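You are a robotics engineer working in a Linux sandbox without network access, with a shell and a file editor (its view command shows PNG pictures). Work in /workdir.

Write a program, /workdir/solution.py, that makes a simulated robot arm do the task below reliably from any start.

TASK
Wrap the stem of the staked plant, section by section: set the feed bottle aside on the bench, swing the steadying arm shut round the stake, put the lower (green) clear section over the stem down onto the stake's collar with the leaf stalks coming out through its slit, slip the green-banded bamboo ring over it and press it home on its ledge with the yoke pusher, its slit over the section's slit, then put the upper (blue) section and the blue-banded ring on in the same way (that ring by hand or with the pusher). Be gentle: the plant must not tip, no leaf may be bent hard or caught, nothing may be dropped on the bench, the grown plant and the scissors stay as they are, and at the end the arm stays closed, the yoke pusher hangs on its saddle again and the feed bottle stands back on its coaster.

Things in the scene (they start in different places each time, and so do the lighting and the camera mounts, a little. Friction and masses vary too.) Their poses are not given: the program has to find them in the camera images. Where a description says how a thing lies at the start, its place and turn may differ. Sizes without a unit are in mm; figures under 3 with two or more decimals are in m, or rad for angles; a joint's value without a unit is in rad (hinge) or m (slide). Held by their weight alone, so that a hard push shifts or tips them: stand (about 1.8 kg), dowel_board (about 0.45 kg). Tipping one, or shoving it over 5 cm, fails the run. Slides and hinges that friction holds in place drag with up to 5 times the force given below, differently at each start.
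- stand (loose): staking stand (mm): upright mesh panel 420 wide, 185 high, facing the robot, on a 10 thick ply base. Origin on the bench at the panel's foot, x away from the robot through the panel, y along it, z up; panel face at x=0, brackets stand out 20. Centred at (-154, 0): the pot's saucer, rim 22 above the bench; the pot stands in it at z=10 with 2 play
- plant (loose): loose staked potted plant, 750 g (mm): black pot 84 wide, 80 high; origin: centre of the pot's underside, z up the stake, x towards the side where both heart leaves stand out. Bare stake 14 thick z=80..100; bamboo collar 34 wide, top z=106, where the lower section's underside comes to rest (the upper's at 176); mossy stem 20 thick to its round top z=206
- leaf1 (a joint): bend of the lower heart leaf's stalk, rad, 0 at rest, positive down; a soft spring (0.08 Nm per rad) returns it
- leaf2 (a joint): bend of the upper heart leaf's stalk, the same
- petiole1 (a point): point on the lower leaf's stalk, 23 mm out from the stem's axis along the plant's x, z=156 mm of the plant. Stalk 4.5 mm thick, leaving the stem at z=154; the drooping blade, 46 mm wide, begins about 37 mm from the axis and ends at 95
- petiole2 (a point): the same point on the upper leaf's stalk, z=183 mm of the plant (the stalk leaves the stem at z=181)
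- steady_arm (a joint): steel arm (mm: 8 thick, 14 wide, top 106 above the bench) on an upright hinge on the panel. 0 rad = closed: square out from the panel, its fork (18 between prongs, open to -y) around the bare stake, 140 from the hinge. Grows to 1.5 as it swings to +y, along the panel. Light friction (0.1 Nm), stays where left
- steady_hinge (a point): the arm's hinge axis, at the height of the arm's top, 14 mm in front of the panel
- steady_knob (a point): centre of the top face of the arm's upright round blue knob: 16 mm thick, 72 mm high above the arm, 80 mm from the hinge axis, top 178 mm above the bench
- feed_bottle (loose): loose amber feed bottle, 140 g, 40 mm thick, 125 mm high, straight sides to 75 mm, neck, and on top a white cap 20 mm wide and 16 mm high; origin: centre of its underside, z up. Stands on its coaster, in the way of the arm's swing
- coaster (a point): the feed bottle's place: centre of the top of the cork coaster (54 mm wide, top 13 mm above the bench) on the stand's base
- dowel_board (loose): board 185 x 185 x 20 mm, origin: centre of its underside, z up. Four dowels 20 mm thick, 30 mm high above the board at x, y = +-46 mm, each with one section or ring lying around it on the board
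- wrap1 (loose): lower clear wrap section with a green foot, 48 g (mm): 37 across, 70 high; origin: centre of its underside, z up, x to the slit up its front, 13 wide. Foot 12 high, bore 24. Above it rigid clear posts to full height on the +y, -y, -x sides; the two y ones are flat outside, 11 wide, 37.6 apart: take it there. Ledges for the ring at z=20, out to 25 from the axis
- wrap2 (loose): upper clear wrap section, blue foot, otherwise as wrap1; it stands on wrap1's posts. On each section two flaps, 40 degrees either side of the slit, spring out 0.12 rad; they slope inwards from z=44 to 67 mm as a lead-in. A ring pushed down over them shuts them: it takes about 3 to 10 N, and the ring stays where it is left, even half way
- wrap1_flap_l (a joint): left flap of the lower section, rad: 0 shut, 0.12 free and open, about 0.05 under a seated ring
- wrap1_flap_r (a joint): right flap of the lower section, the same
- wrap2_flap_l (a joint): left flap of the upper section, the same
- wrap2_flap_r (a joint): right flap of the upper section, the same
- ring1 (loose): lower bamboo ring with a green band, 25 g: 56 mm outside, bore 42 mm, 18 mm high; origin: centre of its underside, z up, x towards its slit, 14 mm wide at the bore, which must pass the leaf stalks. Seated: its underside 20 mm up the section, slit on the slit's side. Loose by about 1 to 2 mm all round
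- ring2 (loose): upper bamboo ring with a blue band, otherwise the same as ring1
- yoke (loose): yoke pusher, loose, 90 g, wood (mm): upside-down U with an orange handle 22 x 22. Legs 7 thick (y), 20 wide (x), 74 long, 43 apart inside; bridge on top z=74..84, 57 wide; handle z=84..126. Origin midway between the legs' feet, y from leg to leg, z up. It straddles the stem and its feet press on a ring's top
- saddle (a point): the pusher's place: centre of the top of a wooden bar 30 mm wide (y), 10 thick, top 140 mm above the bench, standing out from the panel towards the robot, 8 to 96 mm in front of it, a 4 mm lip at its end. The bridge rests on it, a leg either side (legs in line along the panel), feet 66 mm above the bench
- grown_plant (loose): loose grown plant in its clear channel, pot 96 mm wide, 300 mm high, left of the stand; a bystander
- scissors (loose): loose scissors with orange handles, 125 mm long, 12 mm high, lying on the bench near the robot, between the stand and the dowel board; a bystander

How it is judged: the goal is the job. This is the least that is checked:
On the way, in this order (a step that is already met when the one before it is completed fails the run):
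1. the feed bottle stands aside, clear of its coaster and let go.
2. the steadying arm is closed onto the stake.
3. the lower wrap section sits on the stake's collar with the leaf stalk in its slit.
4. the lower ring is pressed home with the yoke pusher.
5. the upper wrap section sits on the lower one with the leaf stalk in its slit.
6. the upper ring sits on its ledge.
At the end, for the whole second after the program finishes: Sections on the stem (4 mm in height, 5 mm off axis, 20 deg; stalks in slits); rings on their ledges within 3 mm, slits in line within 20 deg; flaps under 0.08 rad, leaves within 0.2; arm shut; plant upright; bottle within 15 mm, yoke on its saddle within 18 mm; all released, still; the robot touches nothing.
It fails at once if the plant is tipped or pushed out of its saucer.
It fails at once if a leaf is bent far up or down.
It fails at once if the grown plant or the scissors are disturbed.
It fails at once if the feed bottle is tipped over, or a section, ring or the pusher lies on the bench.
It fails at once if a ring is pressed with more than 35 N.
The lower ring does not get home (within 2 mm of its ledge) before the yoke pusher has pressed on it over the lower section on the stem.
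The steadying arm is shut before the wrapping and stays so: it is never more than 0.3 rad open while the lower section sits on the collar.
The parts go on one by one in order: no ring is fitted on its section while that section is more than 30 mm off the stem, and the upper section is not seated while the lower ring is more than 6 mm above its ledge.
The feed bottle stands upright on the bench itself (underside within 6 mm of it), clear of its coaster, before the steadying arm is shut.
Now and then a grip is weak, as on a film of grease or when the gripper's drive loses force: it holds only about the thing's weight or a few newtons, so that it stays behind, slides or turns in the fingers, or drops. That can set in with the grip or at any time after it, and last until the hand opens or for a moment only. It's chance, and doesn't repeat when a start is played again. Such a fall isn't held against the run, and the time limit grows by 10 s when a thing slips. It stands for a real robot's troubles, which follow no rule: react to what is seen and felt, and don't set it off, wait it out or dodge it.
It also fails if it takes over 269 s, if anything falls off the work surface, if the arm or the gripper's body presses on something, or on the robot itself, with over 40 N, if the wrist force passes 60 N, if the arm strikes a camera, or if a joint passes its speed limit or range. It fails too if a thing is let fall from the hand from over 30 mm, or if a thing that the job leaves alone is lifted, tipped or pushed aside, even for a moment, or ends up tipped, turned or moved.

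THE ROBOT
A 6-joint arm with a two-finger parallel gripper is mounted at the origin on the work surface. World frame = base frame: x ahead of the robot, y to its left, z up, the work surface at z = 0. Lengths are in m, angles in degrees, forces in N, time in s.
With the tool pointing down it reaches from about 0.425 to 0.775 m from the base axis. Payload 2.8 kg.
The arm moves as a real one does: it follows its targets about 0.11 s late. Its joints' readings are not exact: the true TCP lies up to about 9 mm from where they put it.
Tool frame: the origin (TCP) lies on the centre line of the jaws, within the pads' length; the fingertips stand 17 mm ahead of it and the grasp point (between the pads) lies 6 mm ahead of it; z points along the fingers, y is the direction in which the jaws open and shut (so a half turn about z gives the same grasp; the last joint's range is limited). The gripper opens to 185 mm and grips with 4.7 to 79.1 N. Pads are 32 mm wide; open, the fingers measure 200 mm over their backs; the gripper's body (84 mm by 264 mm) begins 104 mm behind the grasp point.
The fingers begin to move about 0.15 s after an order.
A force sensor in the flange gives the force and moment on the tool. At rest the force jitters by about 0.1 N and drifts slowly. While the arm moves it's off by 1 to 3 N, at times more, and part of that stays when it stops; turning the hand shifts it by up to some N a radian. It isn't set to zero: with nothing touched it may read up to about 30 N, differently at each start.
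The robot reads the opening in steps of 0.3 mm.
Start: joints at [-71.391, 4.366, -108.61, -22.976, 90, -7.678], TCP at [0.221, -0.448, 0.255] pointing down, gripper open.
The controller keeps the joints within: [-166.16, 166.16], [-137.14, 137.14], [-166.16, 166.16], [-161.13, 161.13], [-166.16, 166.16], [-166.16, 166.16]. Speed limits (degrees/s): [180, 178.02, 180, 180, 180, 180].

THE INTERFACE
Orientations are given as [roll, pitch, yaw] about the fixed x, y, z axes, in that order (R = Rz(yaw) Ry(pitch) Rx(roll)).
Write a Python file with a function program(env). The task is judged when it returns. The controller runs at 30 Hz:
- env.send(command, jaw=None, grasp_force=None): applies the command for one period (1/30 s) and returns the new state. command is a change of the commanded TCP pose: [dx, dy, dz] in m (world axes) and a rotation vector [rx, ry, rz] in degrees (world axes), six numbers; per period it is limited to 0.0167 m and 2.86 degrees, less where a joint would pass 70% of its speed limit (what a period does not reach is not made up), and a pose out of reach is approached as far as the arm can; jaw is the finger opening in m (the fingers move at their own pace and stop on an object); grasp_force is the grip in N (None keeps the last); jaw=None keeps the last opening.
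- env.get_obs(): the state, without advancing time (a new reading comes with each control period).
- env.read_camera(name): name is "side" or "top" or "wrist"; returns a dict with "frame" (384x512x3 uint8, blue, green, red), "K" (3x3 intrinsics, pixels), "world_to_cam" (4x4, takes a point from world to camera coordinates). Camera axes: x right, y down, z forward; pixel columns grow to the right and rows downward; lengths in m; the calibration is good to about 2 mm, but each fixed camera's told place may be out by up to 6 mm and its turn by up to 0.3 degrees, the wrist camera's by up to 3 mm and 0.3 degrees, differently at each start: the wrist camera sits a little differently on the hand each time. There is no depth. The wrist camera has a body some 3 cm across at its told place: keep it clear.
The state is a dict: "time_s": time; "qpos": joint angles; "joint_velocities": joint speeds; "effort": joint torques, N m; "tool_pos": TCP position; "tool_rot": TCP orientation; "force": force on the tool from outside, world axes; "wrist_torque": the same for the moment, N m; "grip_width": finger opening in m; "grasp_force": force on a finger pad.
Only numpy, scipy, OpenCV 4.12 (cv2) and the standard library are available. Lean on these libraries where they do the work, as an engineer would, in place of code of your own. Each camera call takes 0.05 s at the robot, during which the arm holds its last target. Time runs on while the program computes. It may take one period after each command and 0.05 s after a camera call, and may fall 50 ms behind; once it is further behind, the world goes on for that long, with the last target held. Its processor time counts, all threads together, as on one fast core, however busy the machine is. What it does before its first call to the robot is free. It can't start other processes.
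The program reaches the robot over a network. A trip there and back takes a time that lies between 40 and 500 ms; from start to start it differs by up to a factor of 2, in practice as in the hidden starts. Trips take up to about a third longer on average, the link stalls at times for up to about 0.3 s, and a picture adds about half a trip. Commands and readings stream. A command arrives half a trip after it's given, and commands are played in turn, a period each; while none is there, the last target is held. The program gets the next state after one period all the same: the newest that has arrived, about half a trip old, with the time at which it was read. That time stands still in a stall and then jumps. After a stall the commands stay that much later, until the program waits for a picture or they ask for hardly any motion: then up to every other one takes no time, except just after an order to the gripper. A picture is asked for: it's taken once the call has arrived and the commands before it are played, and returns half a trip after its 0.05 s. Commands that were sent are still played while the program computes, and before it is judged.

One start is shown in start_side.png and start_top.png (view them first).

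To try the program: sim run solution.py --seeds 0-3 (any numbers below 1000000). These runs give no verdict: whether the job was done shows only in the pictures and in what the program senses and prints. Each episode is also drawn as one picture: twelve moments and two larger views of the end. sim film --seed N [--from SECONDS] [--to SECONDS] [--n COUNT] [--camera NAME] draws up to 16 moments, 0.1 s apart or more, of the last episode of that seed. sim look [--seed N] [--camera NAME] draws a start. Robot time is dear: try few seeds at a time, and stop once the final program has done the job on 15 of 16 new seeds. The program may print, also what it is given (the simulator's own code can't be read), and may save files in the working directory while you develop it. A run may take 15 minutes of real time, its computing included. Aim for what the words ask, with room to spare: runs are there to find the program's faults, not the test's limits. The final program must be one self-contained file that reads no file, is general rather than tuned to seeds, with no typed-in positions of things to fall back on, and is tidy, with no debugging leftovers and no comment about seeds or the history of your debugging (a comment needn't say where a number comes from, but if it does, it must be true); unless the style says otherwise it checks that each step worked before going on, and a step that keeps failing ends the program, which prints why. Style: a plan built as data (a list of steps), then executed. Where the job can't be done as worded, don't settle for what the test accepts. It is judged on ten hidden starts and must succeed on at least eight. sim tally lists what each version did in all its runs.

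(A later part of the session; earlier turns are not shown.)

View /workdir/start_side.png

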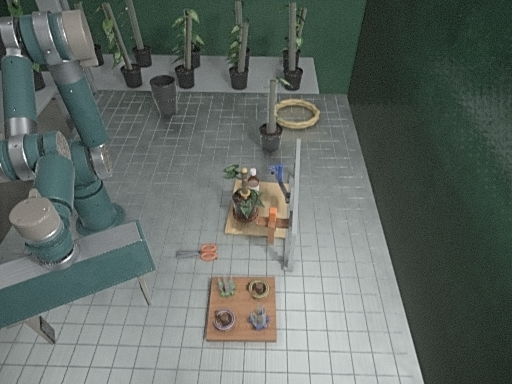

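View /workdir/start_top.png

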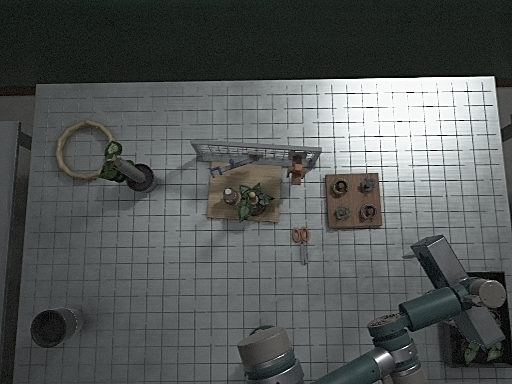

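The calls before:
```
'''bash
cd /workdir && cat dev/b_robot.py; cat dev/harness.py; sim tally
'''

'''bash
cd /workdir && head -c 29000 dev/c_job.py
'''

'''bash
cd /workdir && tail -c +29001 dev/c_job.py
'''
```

```text


# --------------------------------------------------------------------------------------- robot

PERIOD = 1 / 30
FINGERTIP = 17                                        # below the TCP
HAND_BODY = box((-42, 42), (-132, 132), (98,))        # its underside, from the TCP
WRIST_RANGE = 160
CREEP = 2.5                                           # mm/s


class Robot:
    """Moves the hand, always pointing down.  The joints stick by a millimetre or two, so a trim
    is added to the commands until the measured position is the wanted one."""

    def __init__(self, env):
        self.env = env
        shot = env.read_camera("wrist")
        self.state = env.get_obs()
        self.eye = HandEye(shot, self.state)
        self.goal = np.r_[1000 * np.asarray(self.state["tool_pos"]), self.state["tool_rot"][2]]
        self.trim = np.zeros(4)
        self.sent = self._command()
        self.forces = [self.state["force"]]
        self.load = None        # the thing in the hand
        self.slipped = False    # whether it may have moved there

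    @property
    def pose(self):
        yaw = self.goal[3] + wrap(self.state["tool_rot"][2] - self.goal[3])
        return np.r_[1000 * np.asarray(self.state["tool_pos"]), yaw]

    @property
    def opening(self):
        return 1000 * self.state["grip_width"]

    def force(self, periods=2):
        return np.mean(self.forces[-periods:], axis=0)

    def _command(self):
        target = self.goal + self.trim
        down = Rotation.from_euler("xyz", (180, 0, target[3]), degrees=True)
        return target[:3], self.eye.lean(target).inv() * down

    def tick(self, **grip):
        """One control period.  A grip that fades is noted; one that is lost ends the step."""
        position, rotation = self._command()
        step = np.r_[(position - self.sent[0]) / 1000,
                     (rotation * self.sent[1].inv()).as_rotvec(degrees=True)]
        self.sent = position, rotation
        self.state = self.env.send(step, **grip)
        self.forces = self.forces[-9:] + [self.state["force"]]
        if self.load and not self.grips_with(self.load.force):
            self.slipped = True
        if self.load and self.opening < self.load.width - 8:
            raise Dropped(f"the {self.load.name} has slipped out of the hand")

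    def wait(self, seconds):
        for _ in range(round(seconds / PERIOD)):
            self.tick()

    def move(self, pose, speed=300.0):
        require(self.wrist_allows(pose), "the wrist cannot turn that far")
        start, change = self.goal, np.asarray(pose, float) - self.goal
        length, turn = np.linalg.norm(change[:3]), abs(change[3])
        seconds = max(1.57 * length / speed, np.sqrt(length / 250), turn / 50, np.sqrt(turn / 100))
        for share in eased(seconds):
            self.goal = start + share * change
            self.tick()

    def move_z(self, z, speed=300.0):
        self.move((*self.goal[:2], z, self.goal[3]), speed)

    def come_to_rest(self):
        self.wait(0.25)
        for _ in range(45):
            if (np.abs(self.state["joint_velocities"]).max() < 0.8
                    and np.abs(self.goal - self.pose).max() < 5):
                return
            self.tick()

    def _adjust_trim(self, error):
        self.trim = np.clip(self.trim + 1.6 * PERIOD * np.clip(error, -2, 2), -5, 5)

    def settle(self, tolerance=0.6):
        """Come to rest in free space, and trim until the hand is where it should be."""
        self.come_to_rest()
        for _ in range(50):
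            error = self.goal - self.pose
            if np.linalg.norm(error * (1, 1, 0.4, 0.5)) < tolerance:
                return
            self._adjust_trim(error)
            self.tick()
        require(np.abs(self.goal - self.pose).max() < 3, "the hand does not get where it is sent")

    def feel_down(self, stages, limit, unloaded=None):
        """Go straight down through (height, speed) stages.  Returns the height at which the hand
        is pushed up with the limit's force, or None if it gets to the last height freely.  As the
        readings come late, it creeps under load and when they fall far behind."""
        unloaded = self.force(5) if unloaded is None else unloaded
        floor = stages[-1][0]
        while self.pose[2] > floor + 0.4 and self.goal[2] > floor - 10:
            load = (self.force() - unloaded)[2]
            if load > limit:
                height = self.pose[2]
                self.goal[2] = height + 1.5
                self.wait(0.3)
                if np.sort(np.array(self.forces)[:, 2])[-3] - unloaded[2] > limit:
                    return max(self.pose[2], height - 1)
                limit += 0.5        # it did not last: a jolt of the sensor
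            speed = next((v for z, v in stages if self.goal[2] > z), 4.0)
            if self.pose[2] - self.goal[2] > 2 + 0.3 * speed:
                speed = CREEP
            self.goal[2] -= np.interp(load, (5, 12), (speed, CREEP)) * PERIOD
            self._adjust_trim((self.goal - self.pose) * (1, 1, 0, 0))
            self.tick()
        return None

    def set_jaw(self, opening, force=None):
        self.tick(jaw=opening / 1000, grasp_force=force)

    def await_jaw(self):
        """Wait until the fingers stand still."""
        self.wait(0.35)
        seen = {}
        for _ in range(90):
            self.tick()
            seen[self.state["time_s"]] = self.opening
            if len(seen) >= 5 and np.ptp(list(seen.values())[-5:]) < 0.4:
                return

    def jaw(self, opening, force=None):
        self.set_jaw(opening, force)
        self.await_jaw()

    def grips_with(self, force):
        return self.state["grasp_force"] > 0.7 * force

    def shoot(self):
        self.come_to_rest()
        return self.env.read_camera("wrist")

    def view(self, shot):
        return View(shot, self.eye.camera(shot))

    def look(self):
        return self.view(self.shoot())

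    def camera_over(self, point, z, yaw):
        """The hand's pose, at height z, that puts the wrist camera straight over a point."""
        offset = turned(self.eye.mount[:3, 3] * (1, -1, 0), yaw)
        return np.r_[(point[:3] - offset)[:2], z, yaw]

    @staticmethod
    def wrist_allows(pose):
        base_turn = heading(pose) - np.degrees(np.arcsin(67 / np.hypot(*pose[:2])))
        return abs(pose[3] - base_turn) < WRIST_RANGE


def eased(seconds):
    """The share of a smooth move that is done after each control period."""
    return (1 - np.cos(np.linspace(0, np.pi, int(seconds / PERIOD) + 2)[1:])) / 2

# ===== development harness: records everything =====
import pickle as _pk, time as _tm
_program=program
def program(env):
    np.set_printoptions(precision=1,suppress=True,linewidth=200)
    R=dict(shots=[],ticks=[],finds=[],log=[]);J={};w0=_tm.time()
    def now(): return env.get_obs()['time_s'] if not R['ticks'] else R['ticks'][-1][0]['time_s']
    def log(*a): R['log'].append('%6.1f '%now()+' '.join(('%.2f'%x if isinstance(x,float) else str(x)) for x in a))
    class Env:
        def get_obs(s): return env.get_obs()
        def read_camera(s,n):
            c=env.read_camera(n);c['i']=len(R['shots']);c['t']=now();c['n']=n;R['shots'].append(c);return c
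        def send(s,c,**k):
            o=env.send(c,**k);r=J['j'].robot;R['ticks'].append((o,r.goal.copy(),r.trim.copy()))
            w=bool(r.load) and abs(o['grasp_force']/r.load.force-1)>.2
            if w and abs(o['grasp_force']-J.get('g',0))>2: log('   GRIP',r.load.name,float(o['grasp_force']),'z',float(o['tool_pos'][2]*1e3))
            if not w or abs(o['grasp_force']-J.get('g',0))>2: J['g']=o['grasp_force']
            return o
    vi=View.__init__
    def vinit(s,shot,cam): vi(s,shot,cam);s.i=shot['i'];shot['cam']=cam
    View.__init__=vinit
    vf=View.find
    def find(s,mk,guess,reach,turns=(0.,)):
        solids,colour=mk[:2];m=vf(s,mk,guess,reach,turns)
        if reach==1 and R['finds'][-1][0]==s.i: return m
        if len(turns)<32 or s.i>4:
            log('   find #%d'%s.i,colour,m.pose,'d',m.pose-guess,m.score)
        R['finds'].append((s.i,solids,colour,np.array(guess,float),m.pose,m.score));return m
    View.find=find
    ji=Job.__init__
    def jinit(s,e): J['j']=s;ji(s,e)
    Job.__init__=jinit
    def after(cls,name,f):
        g=getattr(cls,name)
        def h(s,*a,**k):
            r=g(s,*a,**k);log('  ',name,*f(s,r,a));return r
        setattr(cls,name,h)
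    after(Job,'calibrate',lambda s,r,a:(np.round(s.robot.eye.errors,2).tolist(),'board',s.board,'stand',s.stand,'ball',turned(s.ball-s.stand[:3],-s.stand[3])))
    after(Job,'identify_parts',lambda s,r,a:[s.poses[p.name] for p in (WRAP1,RING1,WRAP2,RING2)])
    after(Job,'track_stand',lambda s,r,a:(s.stand,))
    after(Job,'press_with_fingers',lambda s,r,a:(a[1],r))
    after(Job,'turn_on_spot',lambda s,r,a:(s.poses[a[0].name],))
    after(Job,'take',lambda s,r,a:(a[0].name,s.in_hand,s.robot.opening))
    after(Job,'lower',lambda s,r,a:([round(float(z),1) for z,v in a[0]],r,'xyerr',(s.robot.pose-s.robot.goal)[:2]))
    after(Job,'look_at_stand',lambda s,r,a:(s.stand,turned(s.ball-s.stand[:3],-s.stand[3]),'leaves',s.leaves))
    after(Job,'find_knob',lambda s,r,a:(turned(r-s.stand[:3],-s.stand[3]),apart(r,placed(HINGE,s.stand)),'swing',s.swing(r)))
    for i,st in enumerate(PLAN):
        def act(j,*a,st=st):
            log(st.title)
            try: getattr(j,st.action.__name__)(*a)
            except StepFailed as e: log('FAILED',e);raise
        PLAN[i]=st._replace(action=act)
    if '_inject' in globals(): _inject(log)
    try: _program(Env())
    finally:
        j=J['j'];tag='%d_%d'%(_tm.time()%1e6,abs(R['shots'][1]['world_to_cam'][0][3])*1e5%1000)
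        for n in('wrist','side'): Env().read_camera(n)
        _pk.dump(R,open('/workdir/data/run_%s.pkl'%tag,'wb'));open('/workdir/data/run_%s.txt'%tag,'w').write('\n'.join(R['log'])+'\n');print('tag',tag,'t',now(),'wall',round(_tm.time()-w0))
version 1, dev/p0.py: 2 runs, on seeds 0-1; peak wrist force 0 N, highest fall 0 mm, largest shift of a thing to be left alone 0 mm
version 2, dev/p1.py: 2 runs, on seeds 0-1; peak wrist force 3 N, highest fall 0 mm, largest shift of a thing to be left alone 0 mm
version 3, dev/run.py: 1 runs, on seeds 1; peak wrist force 18 N, highest fall 0 mm, largest shift of a thing to be left alone 1 mm
version 4, dev/run.py: 1 runs, on seeds 1; peak wrist force 21 N, highest fall 0 mm, largest shift of a thing to be left alone 12 mm
version 5, dev/run.py: 3 runs, on seeds 0-2; peak wrist force 36 N, highest fall 4 mm, largest shift of a thing to be left alone 69 mm
version 6, dev/run.py: 4 runs, on seeds 0-1,3,5; peak wrist force 32 N, highest fall 1 mm, largest shift of a thing to be left alone 6 mm
version 7, dev/run.py: 8 runs, on seeds 1,3,13,15,17,20,31,59; peak wrist force 29 N, highest fall 0 mm, largest shift of a thing to be left alone 4 mm
version 8, dev/run.py: 8 runs, on seeds 15,20,100-105; peak wrist force 29 N, highest fall 2 mm, largest shift of a thing to be left alone 3 mm
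version 9, dev/run.py: 4 runs, on seeds 20,100,103-104; peak wrist force 31 N, highest fall 0 mm, largest shift of a thing to be left alone 2 mm
The program as it stands hasn't run.
```

```text


# ----------------------------------------------------------------------------------------- job

Thing = namedtuple("Thing", [
    "name",
    "mark",     # what the camera looks for
    "blur",     # the least slide in the fingers that the camera can tell
    "height",
    "width",    # of the grip
    "tips",     # height of the fingertips on the thing
    "force",    # of the grip
    "hover",    # how far above the grip the hand stops for a look
    "slit",     # whether it has one
    "flats",    # whether it is gripped on flat sides, which square it in the hand
])
WRAP1 = Thing("lower section", Mark(LEDGES, "green"), 4, 70, 37.6, 44, 25, 42, True, True)
WRAP2 = WRAP1._replace(name="upper section", mark=Mark(LEDGES, "blue"))
RING1 = Thing("lower ring", Mark(BAND, "green band"), 2.5, 18, 56, 2.5, 15, 80, True, False)
RING2 = RING1._replace(name="upper ring", mark=Mark(BAND, "blue band"))
BOTTLE = Thing("feed bottle", Mark(SHOULDER, "amber", CAP, [(10, 125), (20, 75)]), 4, 125, 20, 107, 35, 45, False, False)
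PUSHER = Thing("yoke pusher", Mark(YOKE, "red"), 9, 126, 22, 87, 35, 55, False, True)

ALL_ROUND = np.arange(-180.0, 180, 10)
NEARBY = np.arange(-12.0, 13, 6)
NUDGES = [(0, 0), (-2, 0), (2, 0), (0, 1.6), (0, -1.6), (-4.5, 0), (4.5, 0)]
SEEN = 0.3                  # the least score that counts as a match
KNOB_GRIP, BEAR_DOWN = 60, 16
PRESS = 15                  # a ring that stands this force is on its ledge
STEM_TOP, COLLAR_TOP, COASTER_TOP, PUSHER_FEET = 216, 116, 13, 66     # above the bench
SADDLE_MIDDLE = -52         # in front of the panel
SECTION_HEIGHT, LEDGE, RING_HEIGHT = 70, 20, 18


class Job:
    """What is known of the scene, and the steps of the plan."""

    def __init__(self, env):
        self.env = env
        self.robot = Robot(env)
        self.poses = {}         # of the loose things, by name
        self.in_hand = None     # the held thing's pose in the hand's level frame
        self.missing = None     # a thing that has to be searched for
        self.lost_at = None     # where to search first
        self.unloaded = None    # the force reading before the held thing touched anything
        self.felt = {}          # heights at which the rings were stopped, by name
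        self.stand = self.board = self.saddle = self.grown_pot = None
        self.ball = self.leaves = self.knob = self.coaster = None

    @property
    def held(self):
        return self.robot.load

    # ---- finding things

    def overview(self):
        """Rough places of everything, from the camera over the bench."""
        shot = self.env.read_camera("top")
        view = View(shot, told_pose(shot))
        stand = view.find(Mark(BASE, "wood"), np.r_[view.on_level(view.K[:2, 2], 0), 0], 450,
                          np.arange(-30.0, 31, 6))
        require(stand.score > 0.35, "the stand is not to be seen")
        self.stand = stand.pose
        board = view.find(Mark(BOARD, "wood"), self.on_stand(-150, -430, 0), 250, np.arange(-45.0, 45, 7.5))
        require(board.score > 0.35, "the dowel board is not to be seen")
        self.board = board.pose
        self.saddle = view.find(PUSHER.mark, self.on_stand(SADDLE_MIDDLE, -150, PUSHER_FEET), 45).pose
        self.poses[PUSHER.name] = self.saddle
        self.grown_pot = view.find(Mark(GROWN_POT, "black"), self.on_stand(-100, 420, 0), 200).pose

    def on_stand(self, x, y, z):
        return np.r_[placed((x, y, z), self.stand), self.stand[3]]

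    def survey(self):
        """Look at the board and the stand with the hand turned three ways, and touch the board.
        That fixes the wrist camera's errors along with the places of both."""
        robot = self.robot
        board_shots, stand_shots = [], []
        robot.set_jaw(185)
        for turn in (-30, 40, 110):
            self.travel((*self.board[:2], 150, heading(self.board) + turn))
            board_shots.append(robot.shoot())
        board_top = self.touch_board()
        stem = placed(STEM_BALL, self.stand)
        for turn in (80, 0, -90):
            self.travel((*stem[:2], 262, self.stand[3] + turn))
            stand_shots.append(robot.shoot())
        self.travel(robot.camera_over(stem, 262, robot.goal[3]))
        stand_shots.append(robot.shoot())
        self.calibrate(board_shots, stand_shots, board_top)
        self.identify_parts([robot.view(shot) for shot in board_shots])
        self.knob = self.find_knob(robot.view(stand_shots[0]))

    def touch_board(self):
        robot = self.robot
        robot.set_jaw(0, 10)
        height = BOARD_TOP + FINGERTIP
        poses = [np.r_[self.board[:2], height, robot.goal[3] + t] for t in sorted(ALL_ROUND, key=abs)]
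        pose = next(filter(self.hand_fits, poses), None)
        require(pose is not None, "no room for the hand over the dowel board")
        robot.move((*pose[:2], 135, pose[3]))
        robot.await_jaw()
        robot.move_z(height + 18, 200)
        robot.come_to_rest()
        touched = robot.feel_down([(height - 15, 12)], 3.5)
        robot.move_z(135)
        robot.set_jaw(185)
        require(touched is not None, "the dowel board is not felt")
        return touched - FINGERTIP

    def calibrate(self, board_shots, stand_shots, board_top):
        """One least-squares fit of the camera's errors, the board, the stand and the stem's top."""
        eye = self.robot.eye
        rims, balls = [], []
        for shot in board_shots:
            view = self.robot.view(shot)
            board, *edge = view.trace_rim(BOARD_RIM, (*self.board[:2], board_top, self.board[3]))
            rims.append((shot, view, BOARD_RIM[0], slice(8, 12), *edge))
        for shot in stand_shots:
            view = self.robot.view(shot)
            base, *edge = view.trace_rim(BASE_RIM, (*self.stand[:2], board_top - 10, self.stand[3]))
            rims.append((shot, view, BASE_RIM[0], slice(12, 16), *edge))
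            ball = placed(STEM_BALL - (0, 0, BASE_TOP), base)
            if apart(view.camera[:3, 3], ball) > 50:     # from above, it merges with the collar
                balls.append((view, view.find_ball(ball, 6)))

        def misfit(x):
            eye.errors = x[:8]
            terms = [0.5 * x[:8] / eye.SPREAD,
                     [5 * (x[10] - board_top), 0.5 * (x[18] - x[14] + BASE_TOP - STEM_BALL[2])]]
            for shot, view, points, pose, edge, normals in rims:
                view.camera = eye.camera(shot)
                terms.append(0.5 * ((view.project(placed(points, x[pose])) - edge) * normals).sum(axis=1))
            return np.concatenate(terms + [view.project(x[16:]) - pixel for view, pixel in balls] * 4)

        x = np.r_[eye.errors, board, base, ball]
        for loss in ("linear", "cauchy"):
            x = least_squares(misfit, x, loss=loss, f_scale=0.6, x_scale="jac", max_nfev=25).x
        if np.median(np.linalg.norm(misfit(x)[-2 * len(balls):].reshape(-1, 2), axis=1)) > 1.5:
            eye.errors = np.zeros(8)
            raise StepFailed("the views of the stem's top disagree")
        self.board = x[8:12] - (0, 0, BOARD_TOP, 0)
        self.stand = x[12:16] - (0, 0, BASE_TOP, 0)
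        self.ball = np.r_[x[16:18], self.stand[2] + STEM_BALL[2]]

    def identify_parts(self, views):
        """Which part lies round which dowel, and where its slit points."""
        dowels = list(placed(DOWELS, self.board))
        for part in (RING2, RING1, WRAP1, WRAP2):
            matches = [views[1].find(part.mark, np.r_[d, 0], 10, ALL_ROUND) for d in dowels]
            dowel = dowels.pop(int(np.argmax([m.score for m in matches])))
            match = best(v.find(part.mark, np.r_[dowel, 0], 10, ALL_ROUND) for v in views)
            require(match.score > 0.35, f"the {part.name} is not on the dowel board")
            self.poses[part.name] = match.pose

    def find_knob(self, view):
        arm = view.find(Mark(STEADY_ARM, "blue"), self.on_stand(*HINGE), 2, np.arange(-90.0, 5, 3))
        knob = view.find(Mark(STEADY_ARM[:1], "blue"), arm.pose, 5)
        require(knob.score > 0.4, "the steadying arm's knob is not to be seen")
        return placed((-80, 0, 0), knob.pose)

    def swing(self, knob):
        """How far open the steadying arm is with its knob here."""
        return wrap(self.stand[3] - heading(placed(HINGE, self.stand) - knob))

    def look_at_plant(self):
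        """From straight over the stem: the side the leaves are on, and the bottle."""
        self.travel(self.robot.camera_over(self.ball, *self.robot.goal[2:]))
        view = self.robot.look()
        self.leaves = view.leaf_heading(self.ball)
        bottle = view.find(BOTTLE.mark, self.on_stand(-125, 80, COASTER_TOP), 35)
        require(bottle.score > 0.35, "the feed bottle is not to be seen")
        self.poses[BOTTLE.name] = bottle.pose
        self.coaster = turned(bottle.pose[:3] - self.stand[:3], -self.stand[3])

    def track_stand(self, view):
        """The stand creeps when pushed: find it anew, and with it what stands on it."""
        ball, saddle = (turned(p[:3] - self.stand[:3], -self.stand[3]) for p in (self.ball, self.saddle))
        rough = view.find(Mark(BASE, "wood"), self.stand, 30).pose
        base = view.trace_rim(BASE_RIM, rough + (0, 0, BASE_TOP, 0))[0]
        self.leaves += base[3] - self.stand[3]
        self.stand = np.r_[base[:2], self.stand[2], base[3]]
        self.ball, self.saddle = placed(ball, self.stand), self.on_stand(*saddle)

    def look_at_stand(self):
        """Find the stand and the stem's top, with the hand over the stem as when a part goes on."""
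        self.robot.set_jaw(130)
        self.travel((*self.ball[:2], self.stand[2] + 255, wrap(self.leaves + 180)))
        view = self.robot.look()
        self.track_stand(view)
        self.ball = view.on_level(view.find_ball(self.ball, 6), self.ball[2])
        return view

    # ---- moving about

    def hand_fits(self, pose, margin=12):
        """Whether the wrist can turn so, with the hand's body clear of all tall things."""
        body = placed(HAND_BODY + np.sign(HAND_BODY) * (margin, margin, -3), pose)
        across = turned(self.saddle[:3] - self.stand[:3], -self.stand[3])[1]
        obstacles = [placed(PANEL, self.stand), placed(SADDLE[0], self.on_stand(0, across, 4))]
        obstacles += [placed(s, (*self.saddle[:2], self.stand[2] + PUSHER_FEET, self.saddle[3])) for s in YOKE]
        if self.leaves is not None:
            obstacles += [placed(s, (*self.ball[:2], self.stand[2], self.leaves)) for s in PLANT]
            obstacles += [placed(STEADY_ARM[0], self.on_stand(*HINGE)), placed(CAP[0], self.poses[BOTTLE.name])]
        return self.robot.wrist_allows(pose) and not any(
            solid[:, 2].max() - self.stand[2] > body[0, 2] - self.board[2]
            and cv2.intersectConvexConvex(footprint(solid), footprint(body))[0] > 0 for solid in obstacles)

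    def safe_height(self):
        """From here up the hand clears the stand, even if what it holds has slid to the fingertips."""
        upper = self.poses.get(WRAP2.name)
        built = upper is not None and self.held is not WRAP2 and apart(upper, self.ball) < 8
        tallest = self.stand[2] + (COLLAR_TOP + 2 * SECTION_HEIGHT if built else STEM_TOP)
        return tallest + FINGERTIP + (self.held.height + 5 if self.held else 16)

    def travel(self, pose):
        """Go to a pose over the top of everything; a small shift is made directly."""
        robot = self.robot
        if apart(pose, robot.goal) > 20:
            safe = self.safe_height()
            robot.move_z(max(robot.goal[2], safe))
            robot.move((*pose[:2], max(pose[2], safe), pose[3]))
        robot.move(pose)

    def hand_for(self, pose):
        """The hand's pose that gives the held thing this pose."""
        yaw = wrap(pose[3] - self.in_hand[3])
        return np.r_[np.asarray(pose[:3]) - turned(self.in_hand[:3], yaw), yaw]

    def held_pose(self):
        hand = self.robot.pose
        return np.r_[placed(self.in_hand[:3], hand), hand[3] + self.in_hand[3]]

    def lower(self, stages, limit, unloaded=None):
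        """Robot.feel_down, with heights that are the held thing's."""
        drop = self.in_hand[2]
        height = self.robot.feel_down([(z - drop, v) for z, v in stages], limit, unloaded)
        return None if height is None else height + drop

    # ---- taking and letting go

    def take(self, thing, yaw):
        """Come down on a thing with the hand at this yaw, and grip it."""
        robot, pose = self.robot, self.poses[thing.name]
        turns = NEARBY if thing.slit else (0.0,)
        height = pose[2] + thing.tips + FINGERTIP
        robot.set_jaw(thing.width + 40, thing.force)
        self.travel((*pose[:2], height + thing.hover, yaw))
        seen = robot.look().find(thing.mark, pose, 12, turns)
        if seen.score < SEEN:
            self.missing, self.lost_at = thing, pose
            raise StepFailed(f"the {thing.name} is not where it was")
        robot.set_jaw(thing.width + 18)
        robot.move((*seen.pose[:2], height + thing.hover, yaw + seen.pose[3] - pose[3]))
        pose = self.poses[thing.name] = seen.pose
        blocked = robot.feel_down([(height + 8, 60), (height, 20)], 7)
        require(blocked is None or blocked < height + 2, f"the fingers do not get round the {thing.name}")
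        robot.settle(0.9)
        robot.jaw(0)
        require(abs(robot.opening - thing.width) < 3 and robot.grips_with(thing.force),
                f"the {thing.name} is not properly gripped")
        if thing.slit:
            gripped = robot.look().find(thing.mark, pose, 4, turns)
            pose = gripped.pose if gripped.score > SEEN else pose
        hand = robot.pose
        robot.load, robot.slipped = thing, False
        self.in_hand = np.r_[turned(pose[:3] - hand[:3], -hand[3]) * (1, 0, 1), wrap(pose[3] - hand[3])]
        if thing.flats:
            self.in_hand[3] = 180 * round(self.in_hand[3] / 180)

    def check_hold(self):
        """Look whether the held thing has slid down the fingers, and allow for it."""
        thing, view = self.held, self.robot.look()
        pose = self.held_pose()
        seen = best(view.find(thing.mark, pose - (0, 0, slide, 0), 1)
                    for slide in np.arange(0, thing.height - thing.tips, 3))
        centre = np.vstack(thing.mark.solids).mean(axis=0)
        slide = view.sunk(placed(centre, pose), view.project(placed(centre, seen.pose)))
        if seen.score > SEEN and slide > thing.blur:
            print(f"The {thing.name} has slid about {slide:.0f} mm in the fingers.")
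            self.in_hand[2] -= slide
            self.robot.slipped = True

    def lift_off(self):
        """Lift a part a little.  If it does not come along, set it back for a new grip."""
        robot, part, rest = self.robot, self.held, self.poses[self.held.name]
        robot.move_z(robot.goal[2] + 9, 40)
        self.check_hold()
        if robot.slipped:
            self.lower([(rest[2], 12)], 4)
            self.let_go()
            self.poses[part.name] = rest
            raise StepFailed(f"the {part.name} slips in the fingers")

    def let_go(self, spare=16):
        thing, self.robot.load = self.held, None
        self.robot.wait(0.2)
        self.poses[thing.name] = self.held_pose()
        self.robot.jaw(thing.width + spare)

    def withdraw(self, rise):
        self.robot.move_z(self.robot.goal[2] + rise, 110)

    def work_in(self, pose, stages, limit, passed):
        """Lower the held thing from a pose.  If it is stopped above the height `passed`, lift it
        and try a little to each side.  Returns where it is stopped lower down, or None."""
        robot, hand = self.robot, self.hand_for(pose)
        self.travel((*hand[:2], self.safe_height(), hand[3]))
        for nudge in NUDGES:
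            self.check_hold()
            robot.move(self.hand_for((*placed((*nudge, 0), pose), pose[3])), 120)
            robot.settle()
            self.unloaded = robot.force(5)
            height = self.lower(stages, limit, self.unloaded)
            if height is None or height < passed:
                return height
            pose = np.r_[pose[:2], height + 4, pose[3]]
            robot.move_z(self.hand_for(pose)[2])
        raise StepFailed(f"the {self.held.name} keeps catching on its way down")

    # ---- after a failure

    def recover(self, failure):
        """Draw the hand back, and note where a dropped thing was last held."""
        robot = self.robot
        if isinstance(failure, Dropped):
            self.lost_at = self.held_pose()
            self.missing, robot.load = self.held, None
            robot.jaw(self.missing.width + 16)
        elif not self.held:
            robot.jaw(min(robot.opening + 12, 185))
        try:
            self.withdraw(45)
        except Dropped as drop:
            self.recover(drop)

    def find_missing(self):
        """Search for a thing that has gone astray, on every level it may stand on."""
        robot, thing = self.robot, self.missing
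        for place in (self.lost_at, self.board, self.on_stand(-200, -130, 0), self.on_stand(-200, 70, 0)):
            robot.move_z(max(robot.goal[2], self.safe_height()))
            robot.set_jaw(160)
            self.travel(robot.camera_over(place[:3] + 40 * unit(self.stand[3]), self.safe_height(), self.stand[3]))
            robot.await_jaw()
            seen = best(self.sightings(robot.look(), thing, place))
            if seen.score > 0.42:
                self.poses[thing.name], self.missing = seen.pose, None
                return
        raise StepFailed(f"the {thing.name} is not found standing upright anywhere")

    def sightings(self, view, thing, place):
        if thing is PUSHER:
            hanging = view.find(thing.mark, self.saddle, 25, NEARBY)
            if hanging.score > 0.55:
                return [hanging]
        turns = (0.0,) if thing is BOTTLE else ALL_ROUND
        matches = [self.see_on_stem(view, thing, self.seat(thing))] if thing.slit else []
        for level in (self.stand[2], self.board[2] + BOARD_TOP):
            pose = view.find(thing.mark, (*place[:2], level, 0), 110, turns).pose
            pose[2] = self.ground(pose)
            if apart(pose, self.ball) > 45:
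                matches.append(view.find(thing.mark, pose, 8, turns))
        return matches or [Match(place, 0.0)]

    def ground(self, point):
        """The height of the bench, or of what lies on it, under a point."""
        for solid, pose in ((BOARD[0], self.board), (COASTER, self.on_stand(*self.coaster)), (BASE[0], self.stand)):
            if cv2.pointPolygonTest(footprint(placed(solid, pose)), tuple(point[:2]), False) > 0:
                return pose[2] + solid[:, 2].max()
        return (self.stand[2] + self.board[2]) / 2

    # ---- the bottle

    def parking_spot(self):
        """Bare bench by the base's near left corner, in reach and far from the grown plant."""
        spots = [self.on_stand(-255, y, 0) for y in range(120, 201, 20)]
        spots += [self.on_stand(x, 205, 0) for x in range(-230, -149, 20)]
        return max(spots, key=lambda s: min(apart(s, self.grown_pot), 220) + 2 * min(np.hypot(*s[:2]), 430)
                   - 0.1 * apart(s, self.on_stand(*self.coaster)))

    def carry_bottle(self, target):
        """Carry the bottle low, but so that it clears the coaster however far its cap slides."""
        robot = self.robot
        if not self.held:
            self.take(BOTTLE, self.stand[3] - 90)
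        robot.move_z(self.stand[2] + COASTER_TOP + BOTTLE.height + FINGERTIP + 3, 50)
        robot.come_to_rest()
        over = self.hand_for((*target[:3], self.held_pose()[3]))
        robot.move((*over[:2], *robot.goal[2:]), 160)
        robot.come_to_rest()
        self.lower([(target[2] + (20 if robot.slipped else 5), 24), (target[2] - 5, 9)], 4)
        self.let_go(30)
        self.withdraw(45)
        seen = robot.look().find(BOTTLE.mark, target, 15)
        self.poses[BOTTLE.name] = seen.pose
        require(seen.score > SEEN and apart(seen.pose, target) < 8, "the feed bottle is not standing in its place")

    def park_bottle(self):
        self.carry_bottle(self.parking_spot())

    def find_coaster(self):
        """The bottle did not stand in the coaster's middle; now the coaster itself can be seen."""
        seen = self.look_at_stand().find(Mark([COASTER], "cork"), self.on_stand(*self.coaster), 12)
        require(seen.score > 0.15, "the coaster is not to be seen")
        self.coaster = turned(seen.pose[:3] - self.stand[:3], -self.stand[3])

    def return_bottle(self):
        self.carry_bottle(self.on_stand(*self.coaster))

    # ---- the steadying arm

    def shut_arm(self):
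        """A stiff hinge takes more force than the stand needs to slide.  So the knob is not pushed:
        it is held fast, borne down on and turned along with the arm, a stretch at a time."""
        robot = self.robot
        knob, self.knob = self.knob, None
        if knob is None:
            knob = self.find_knob(self.look_at_stand())
        height = self.stand[2] + 156 + FINGERTIP
        robot.set_jaw(34, KNOB_GRIP)
        self.travel((*knob[:2], height + 34, self.stand[3] - self.swing(knob)))
        robot.settle(1.0)
        unloaded = robot.force(5)
        require(robot.feel_down([(height, 40)], 6) is None, "the fingers do not get round the knob")
        robot.jaw(0)
        require(abs(robot.opening - 16) < 3, "the knob is not properly gripped")
        for _ in range(7):
            left = self.swing(robot.pose[:3]) + 0.3
            stretches = np.ceil(left / 18)
            self.lead_knob(left / max(stretches, 1), unloaded, height - 8)
            if stretches <= 1:
                break
            before = self.stand
            self.track_stand(robot.look())
            require(apart(before, self.stand) < 7, "the stand is being dragged along")
        robot.move_z(robot.pose[2] + 1)
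        robot.jaw(34)
        self.withdraw(35)
        knob = self.knob = self.find_knob(self.look_at_stand())
        require(self.swing(knob) < 1.8, "the steadying arm is not shut")

    def lead_knob(self, angle, unloaded, lowest):
        robot, hinge, start = self.robot, placed(HINGE, self.stand), self.robot.goal.copy()

        def bear_down():
            require(robot.pose[2] > lowest, "the knob slips in the fingers")
            lack = BEAR_DOWN - (robot.force() - unloaded)[2]
            robot.goal[2] = max(robot.goal[2] - 0.35 * lack * PERIOD, lowest - 6)
            robot.tick()
            return lack < 5

        require(any(bear_down() for _ in range(90)), "the knob does not bear any weight")
        for share in eased(0.6 + angle / 25):
            robot.goal = np.r_[(hinge + turned(start[:3] - hinge, share * angle))[:2],
                               robot.goal[2], start[3] + share * angle]
            bear_down()
        robot.come_to_rest()

    # ---- sections and rings

    def seat(self, part):
        """The height of a part's underside once it is fitted."""
        below, rise = {WRAP2.name: (WRAP1, SECTION_HEIGHT), RING1.name: (WRAP1, LEDGE),
                       RING2.name: (WRAP2, LEDGE)}.get(part.name, (None, COLLAR_TOP))
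        return (self.poses[below.name] if below else self.stand)[2] + rise

    def on_stem(self, part):
        return not self.held and apart(self.poses[part.name], self.ball) < 8

    def can_grip(self, part, yaw):
        pose = self.poses[part.name]
        return self.hand_fits(np.r_[pose[:2], pose[2] + part.tips + FINGERTIP, yaw])

    def fitting_yaw(self, part, slit):
        """A free yaw of the hand, if there is one, that leaves the slit facing away from the camera."""
        yaws = [wrap(slit + 180 + off) for off in ((0,) if part.flats else (0, -10, 10, -20, 20))]
        return next((yaw for yaw in yaws if self.can_grip(part, yaw)), None)

    def turn_on_spot(self, part):
        """Where the stand or the wrist's range bars the grip for fitting, first turn the part."""
        slit = self.poses[part.name][3]
        pinch = part._replace(tips=SECTION_HEIGHT - 9) if part.flats else part
        turns = sorted(ALL_ROUND, key=abs)
        grips = [wrap(slit + t) for t in turns if abs(wrap(t, 180)) <= (0 if part.flats else 50)]
        for turn in (t for t in turns if self.fitting_yaw(part, slit + t - 5 * np.sign(t)) is not None):
            for yaw in sorted(grips, key=abs):
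                if all(self.can_grip(pinch, y) for y in np.linspace(yaw, yaw + turn, 8)):
                    height = self.poses[part.name][2]
                    self.take(pinch, yaw)
                    for change in ((0, 0, 3, 0), (0, 0, 0, turn), (0, 0, -3, 0)):
                        self.robot.move(self.robot.goal + change)
                    self.robot.come_to_rest()
                    self.let_go()
                    self.poses[part.name][2] = height
                    self.withdraw(part.hover)
                    return
        raise StepFailed(f"no room for the hand at the {part.name}")

    def fetch(self, part):
        """Take a part so that it can be fitted, and lift it off its dowel."""
        if self.held:
            return
        if self.fitting_yaw(part, self.poses[part.name][3]) is None:
            self.turn_on_spot(part)
        yaw = self.fitting_yaw(part, self.poses[part.name][3])
        require(yaw is not None, f"the {part.name} is still turned awkwardly")
        self.take(part, yaw)
        self.lift_off()
        self.robot.move_z(self.robot.goal[2] + 26, 50)

    def see_on_stem(self, view, part, lowest):
        """A section can only be on its seat; a ring stays at any height on the flaps."""
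        return best(view.find(part.mark, (*self.ball[:2], lowest + rise, self.leaves), 3, NEARBY)
                    for rise in ((0,) if part.flats else range(0, 43, 7)))

    def confirm_on_stem(self, part, lowest):
        """Draw the hand back and see that the part is round the stem, its slit at the stalks."""
        self.withdraw(lowest + 92 - self.robot.goal[2])
        self.robot.jaw(90)
        self.check_in_line(part, self.see_on_stem(self.robot.look(), part, lowest))

    def check_in_line(self, part, seen):
        if seen.score < SEEN:
            self.missing, self.lost_at = part, seen.pose
            raise StepFailed(f"the {part.name} is not to be seen on the stem")
        require(abs(wrap(seen.pose[3] - self.leaves)) < 14, f"the slit of the {part.name} is turned away")
        self.poses[part.name] = seen.pose

    def press_with_fingers(self, opening, top, above, limit):
        """Put the fingertips down either side of the stem.  Returns their height at this force."""
        robot = self.robot
        self.travel((*top[:2], top[2] + above + FINGERTIP, wrap(top[3] + 180)))
        robot.jaw(opening, 40)
        robot.settle()
        stages = [(top[2] + FINGERTIP + 5, 12), (top[2] + FINGERTIP - 8, 6)]
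        height = robot.feel_down(stages, limit)
        require(height is not None, "nothing is felt under the fingertips")
        return height - FINGERTIP

    def fit_section(self, section):
        seat, top, height = self.seat(section), self.stand[2] + STEM_TOP, None
        if not self.on_stem(section):
            self.fetch(section)
            height = self.work_in(np.r_[self.ball[:2], top + 8, self.leaves],
                                  [(top - 14, 14), (seat + 7, 28), (seat - 7, 8)], 4, top - 13)
            self.let_go()
        if height is None or height > seat + 2 or self.robot.slipped:
            # It may have moved in the fingers, so the hand's height tells nothing: feel for its top.
            self.confirm_on_stem(section, seat)
            posts = self.poses[section.name] + (0, 0, SECTION_HEIGHT, 0)
            height = self.press_with_fingers(28, posts, 12, 4) - SECTION_HEIGHT
        require(-7 < height - seat < 4, f"the {section.name} is not down on its seat")
        self.confirm_on_stem(section, height)

    def slip_ring(self, ring, section, gap):
        """Push a ring over its section's flaps, down to this gap above the ledge."""
        below, seat = self.poses[section.name], self.seat(ring)
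        if not self.on_stem(ring):
            self.fetch(ring)
            posts = below[2] + SECTION_HEIGHT
            start = np.r_[placed((0.5, 0, 0), below)[:2], max(self.stand[2] + STEM_TOP, posts) + 10,
                          self.leaves + wrap(below[3] - self.leaves) / 2]
            self.work_in(start, [(posts + 6, 28), (posts - 7, 12)], 4.5, posts - 3)
            stages = [(seat + gap, 16)] if gap else [(seat + 4, 16), (seat - 2, 6)]
            height = self.lower(stages, PRESS, self.unloaded)
            self.felt[ring.name] = None if self.robot.slipped else height
            self.let_go()
        self.confirm_on_stem(ring, seat)

    def is_home(self, ring):
        height = self.felt.get(ring.name)
        return height is not None and height < self.seat(ring) + 2

    def feel_ring(self, ring, section, force):
        top = self.poses[section.name] + (0, 0, LEDGE + RI
```

```text
NG_HEIGHT, 0)
        self.felt[ring.name] = self.press_with_fingers(45, top, 45, force) - RING_HEIGHT
        self.withdraw(20)

    def finish_ring(self, ring, section):
        """Unless the ring was felt to reach its ledge, press it there with the fingertips."""
        if not self.is_home(ring):
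            self.feel_ring(ring, section, PRESS)
            require(self.is_home(ring), f"the {ring.name} does not go home")
            self.confirm_on_stem(ring, self.seat(ring))

    # ---- the pusher

    def see_pusher(self):
        """Find the pusher on its saddle, from straight above."""
        self.robot.set_jaw(100)
        self.travel(self.robot.camera_over(self.saddle, self.safe_height(), self.stand[3]))
        guess = np.r_[self.saddle[:2], self.stand[2] + PUSHER_FEET, self.stand[3]]
        seen = self.robot.look().find(PUSHER.mark, guess, 30, NEARBY)
        require(seen.score > SEEN, "the yoke pusher is not on its saddle")
        self.poses[PUSHER.name] = seen.pose
        across = turned(seen.pose[:3] - self.stand[:3], -self.stand[3])[1]
        self.saddle = self.on_stand(SADDLE_MIDDLE, across, PUSHER_FEET)

    def take_pusher(self):
        self.take(PUSHER, wrap(self.poses[PUSHER.name][3], 180))
        self.robot.move_z(self.safe_height(), 150)

    def press_ring(self, ring, section):
        below = self.poses[section.name]
        if self.held:
            self.hang_pusher()      # for a new grip
        self.take_pusher()
        home, posts = self.seat(ring) + RING_HEIGHT, below[2] + SECTION_HEIGHT
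        start = np.r_[placed((1, 0, 0), below)[:2], posts + 14, below[3] + 180 + self.in_hand[3]]
        height = self.work_in(start, [(home + 5, 12), (home - 7, 5)], PRESS, posts - 4)
        self.withdraw(45)
        require(height is not None, f"the yoke pusher does not bear on the {ring.name}")
        self.felt[ring.name] = None if self.robot.slipped else height - RING_HEIGHT

    def hang_pusher(self):
        rest = self.saddle[2]
        if not self.held and apart(self.poses[PUSHER.name], self.saddle) > 8:
            self.take_pusher()
        if self.held:
            start = np.r_[self.saddle[:2], rest + 100, self.stand[3] + self.in_hand[3]]
            self.work_in(start, [(rest + 68, 30), (rest + 10, 50), (rest - 9, 10)], 4.5, rest + 40)
            self.let_go(30)
        self.robot.set_jaw(PUSHER.width + 40)
        self.travel(np.r_[self.saddle[:2], rest + PUSHER.tips + FINGERTIP + PUSHER.hover, self.stand[3]])
        seen = self.robot.look().find(PUSHER.mark, self.saddle, 25)
        self.poses[PUSHER.name] = seen.pose
        require(seen.score > SEEN and apart(seen.pose, self.saddle) <= 8, "the yoke pusher is not in its place")

    def check_ring(self, ring, section):
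        """Where the pusher's height left a doubt, feel for the ring, and press again if need be.
        Then see that it is still in line, and find the stem's top anew."""
        if not self.is_home(ring):
            self.feel_ring(ring, section, 3.5)
        if not self.is_home(ring):
            self.press_ring(ring, section)
            self.hang_pusher()
            raise StepFailed(f"the {ring.name} needed another press")
        self.check_in_line(ring, self.see_on_stem(self.look_at_stand(), ring, self.seat(ring)))

    def stand_clear(self):
        self.robot.move_z(self.safe_height())
        require(self.swing(self.find_knob(self.robot.look())) < 3, "the steadying arm has come open")


def best(matches):
    return max(matches, key=lambda match: match.score)


def footprint(solid):
    return cv2.convexHull(np.float32(solid[:, :2]))


# ---------------------------------------------------------------------------------------- plan

Step = namedtuple("Step", "title action arguments", defaults=[()])
PLAN = [
    Step("find the stand and the board", Job.overview),
    Step("survey with the wrist camera", Job.survey),
    Step("find the leaves and the bottle", Job.look_at_plant),
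    Step("set the bottle aside", Job.park_bottle),
    Step("shut the steadying arm", Job.shut_arm),
    Step("find the coaster", Job.find_coaster),
    Step("fit the lower section", Job.fit_section, (WRAP1,)),
    Step("slip on the lower ring", Job.slip_ring, (RING1, WRAP1, 16)),
    Step("find the pusher", Job.see_pusher),
    Step("press the lower ring home", Job.press_ring, (RING1, WRAP1)),
    Step("hang up the pusher", Job.hang_pusher),
    Step("check the lower ring", Job.check_ring, (RING1, WRAP1)),
    Step("fit the upper section", Job.fit_section, (WRAP2,)),
    Step("slip on the upper ring", Job.slip_ring, (RING2, WRAP2, 0)),
    Step("see the upper ring home", Job.finish_ring, (RING2, WRAP2)),
    Step("put the bottle back", Job.return_bottle),
    Step("stand clear", Job.stand_clear),
]
ATTEMPTS = 4


def carry_out(job, step):
    """Try a step until it works.  Returns whether it did."""
    for attempt in range(1, ATTEMPTS + 1):
        try:
            if job.missing:
                job.find_missing()
            step.action(job, *step.arguments)
            return True
        except StepFailed as failure:
            print(f"Attempt {attempt} to {step.title}: {failure}.")
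            job.recover(failure)
    return False


def program(env):
    job = Job(env)
    for step in PLAN:
        if not carry_out(job, step):
            print(f"Stopped: could not {step.title}.")
            return
    print("The stem is wrapped.")
```

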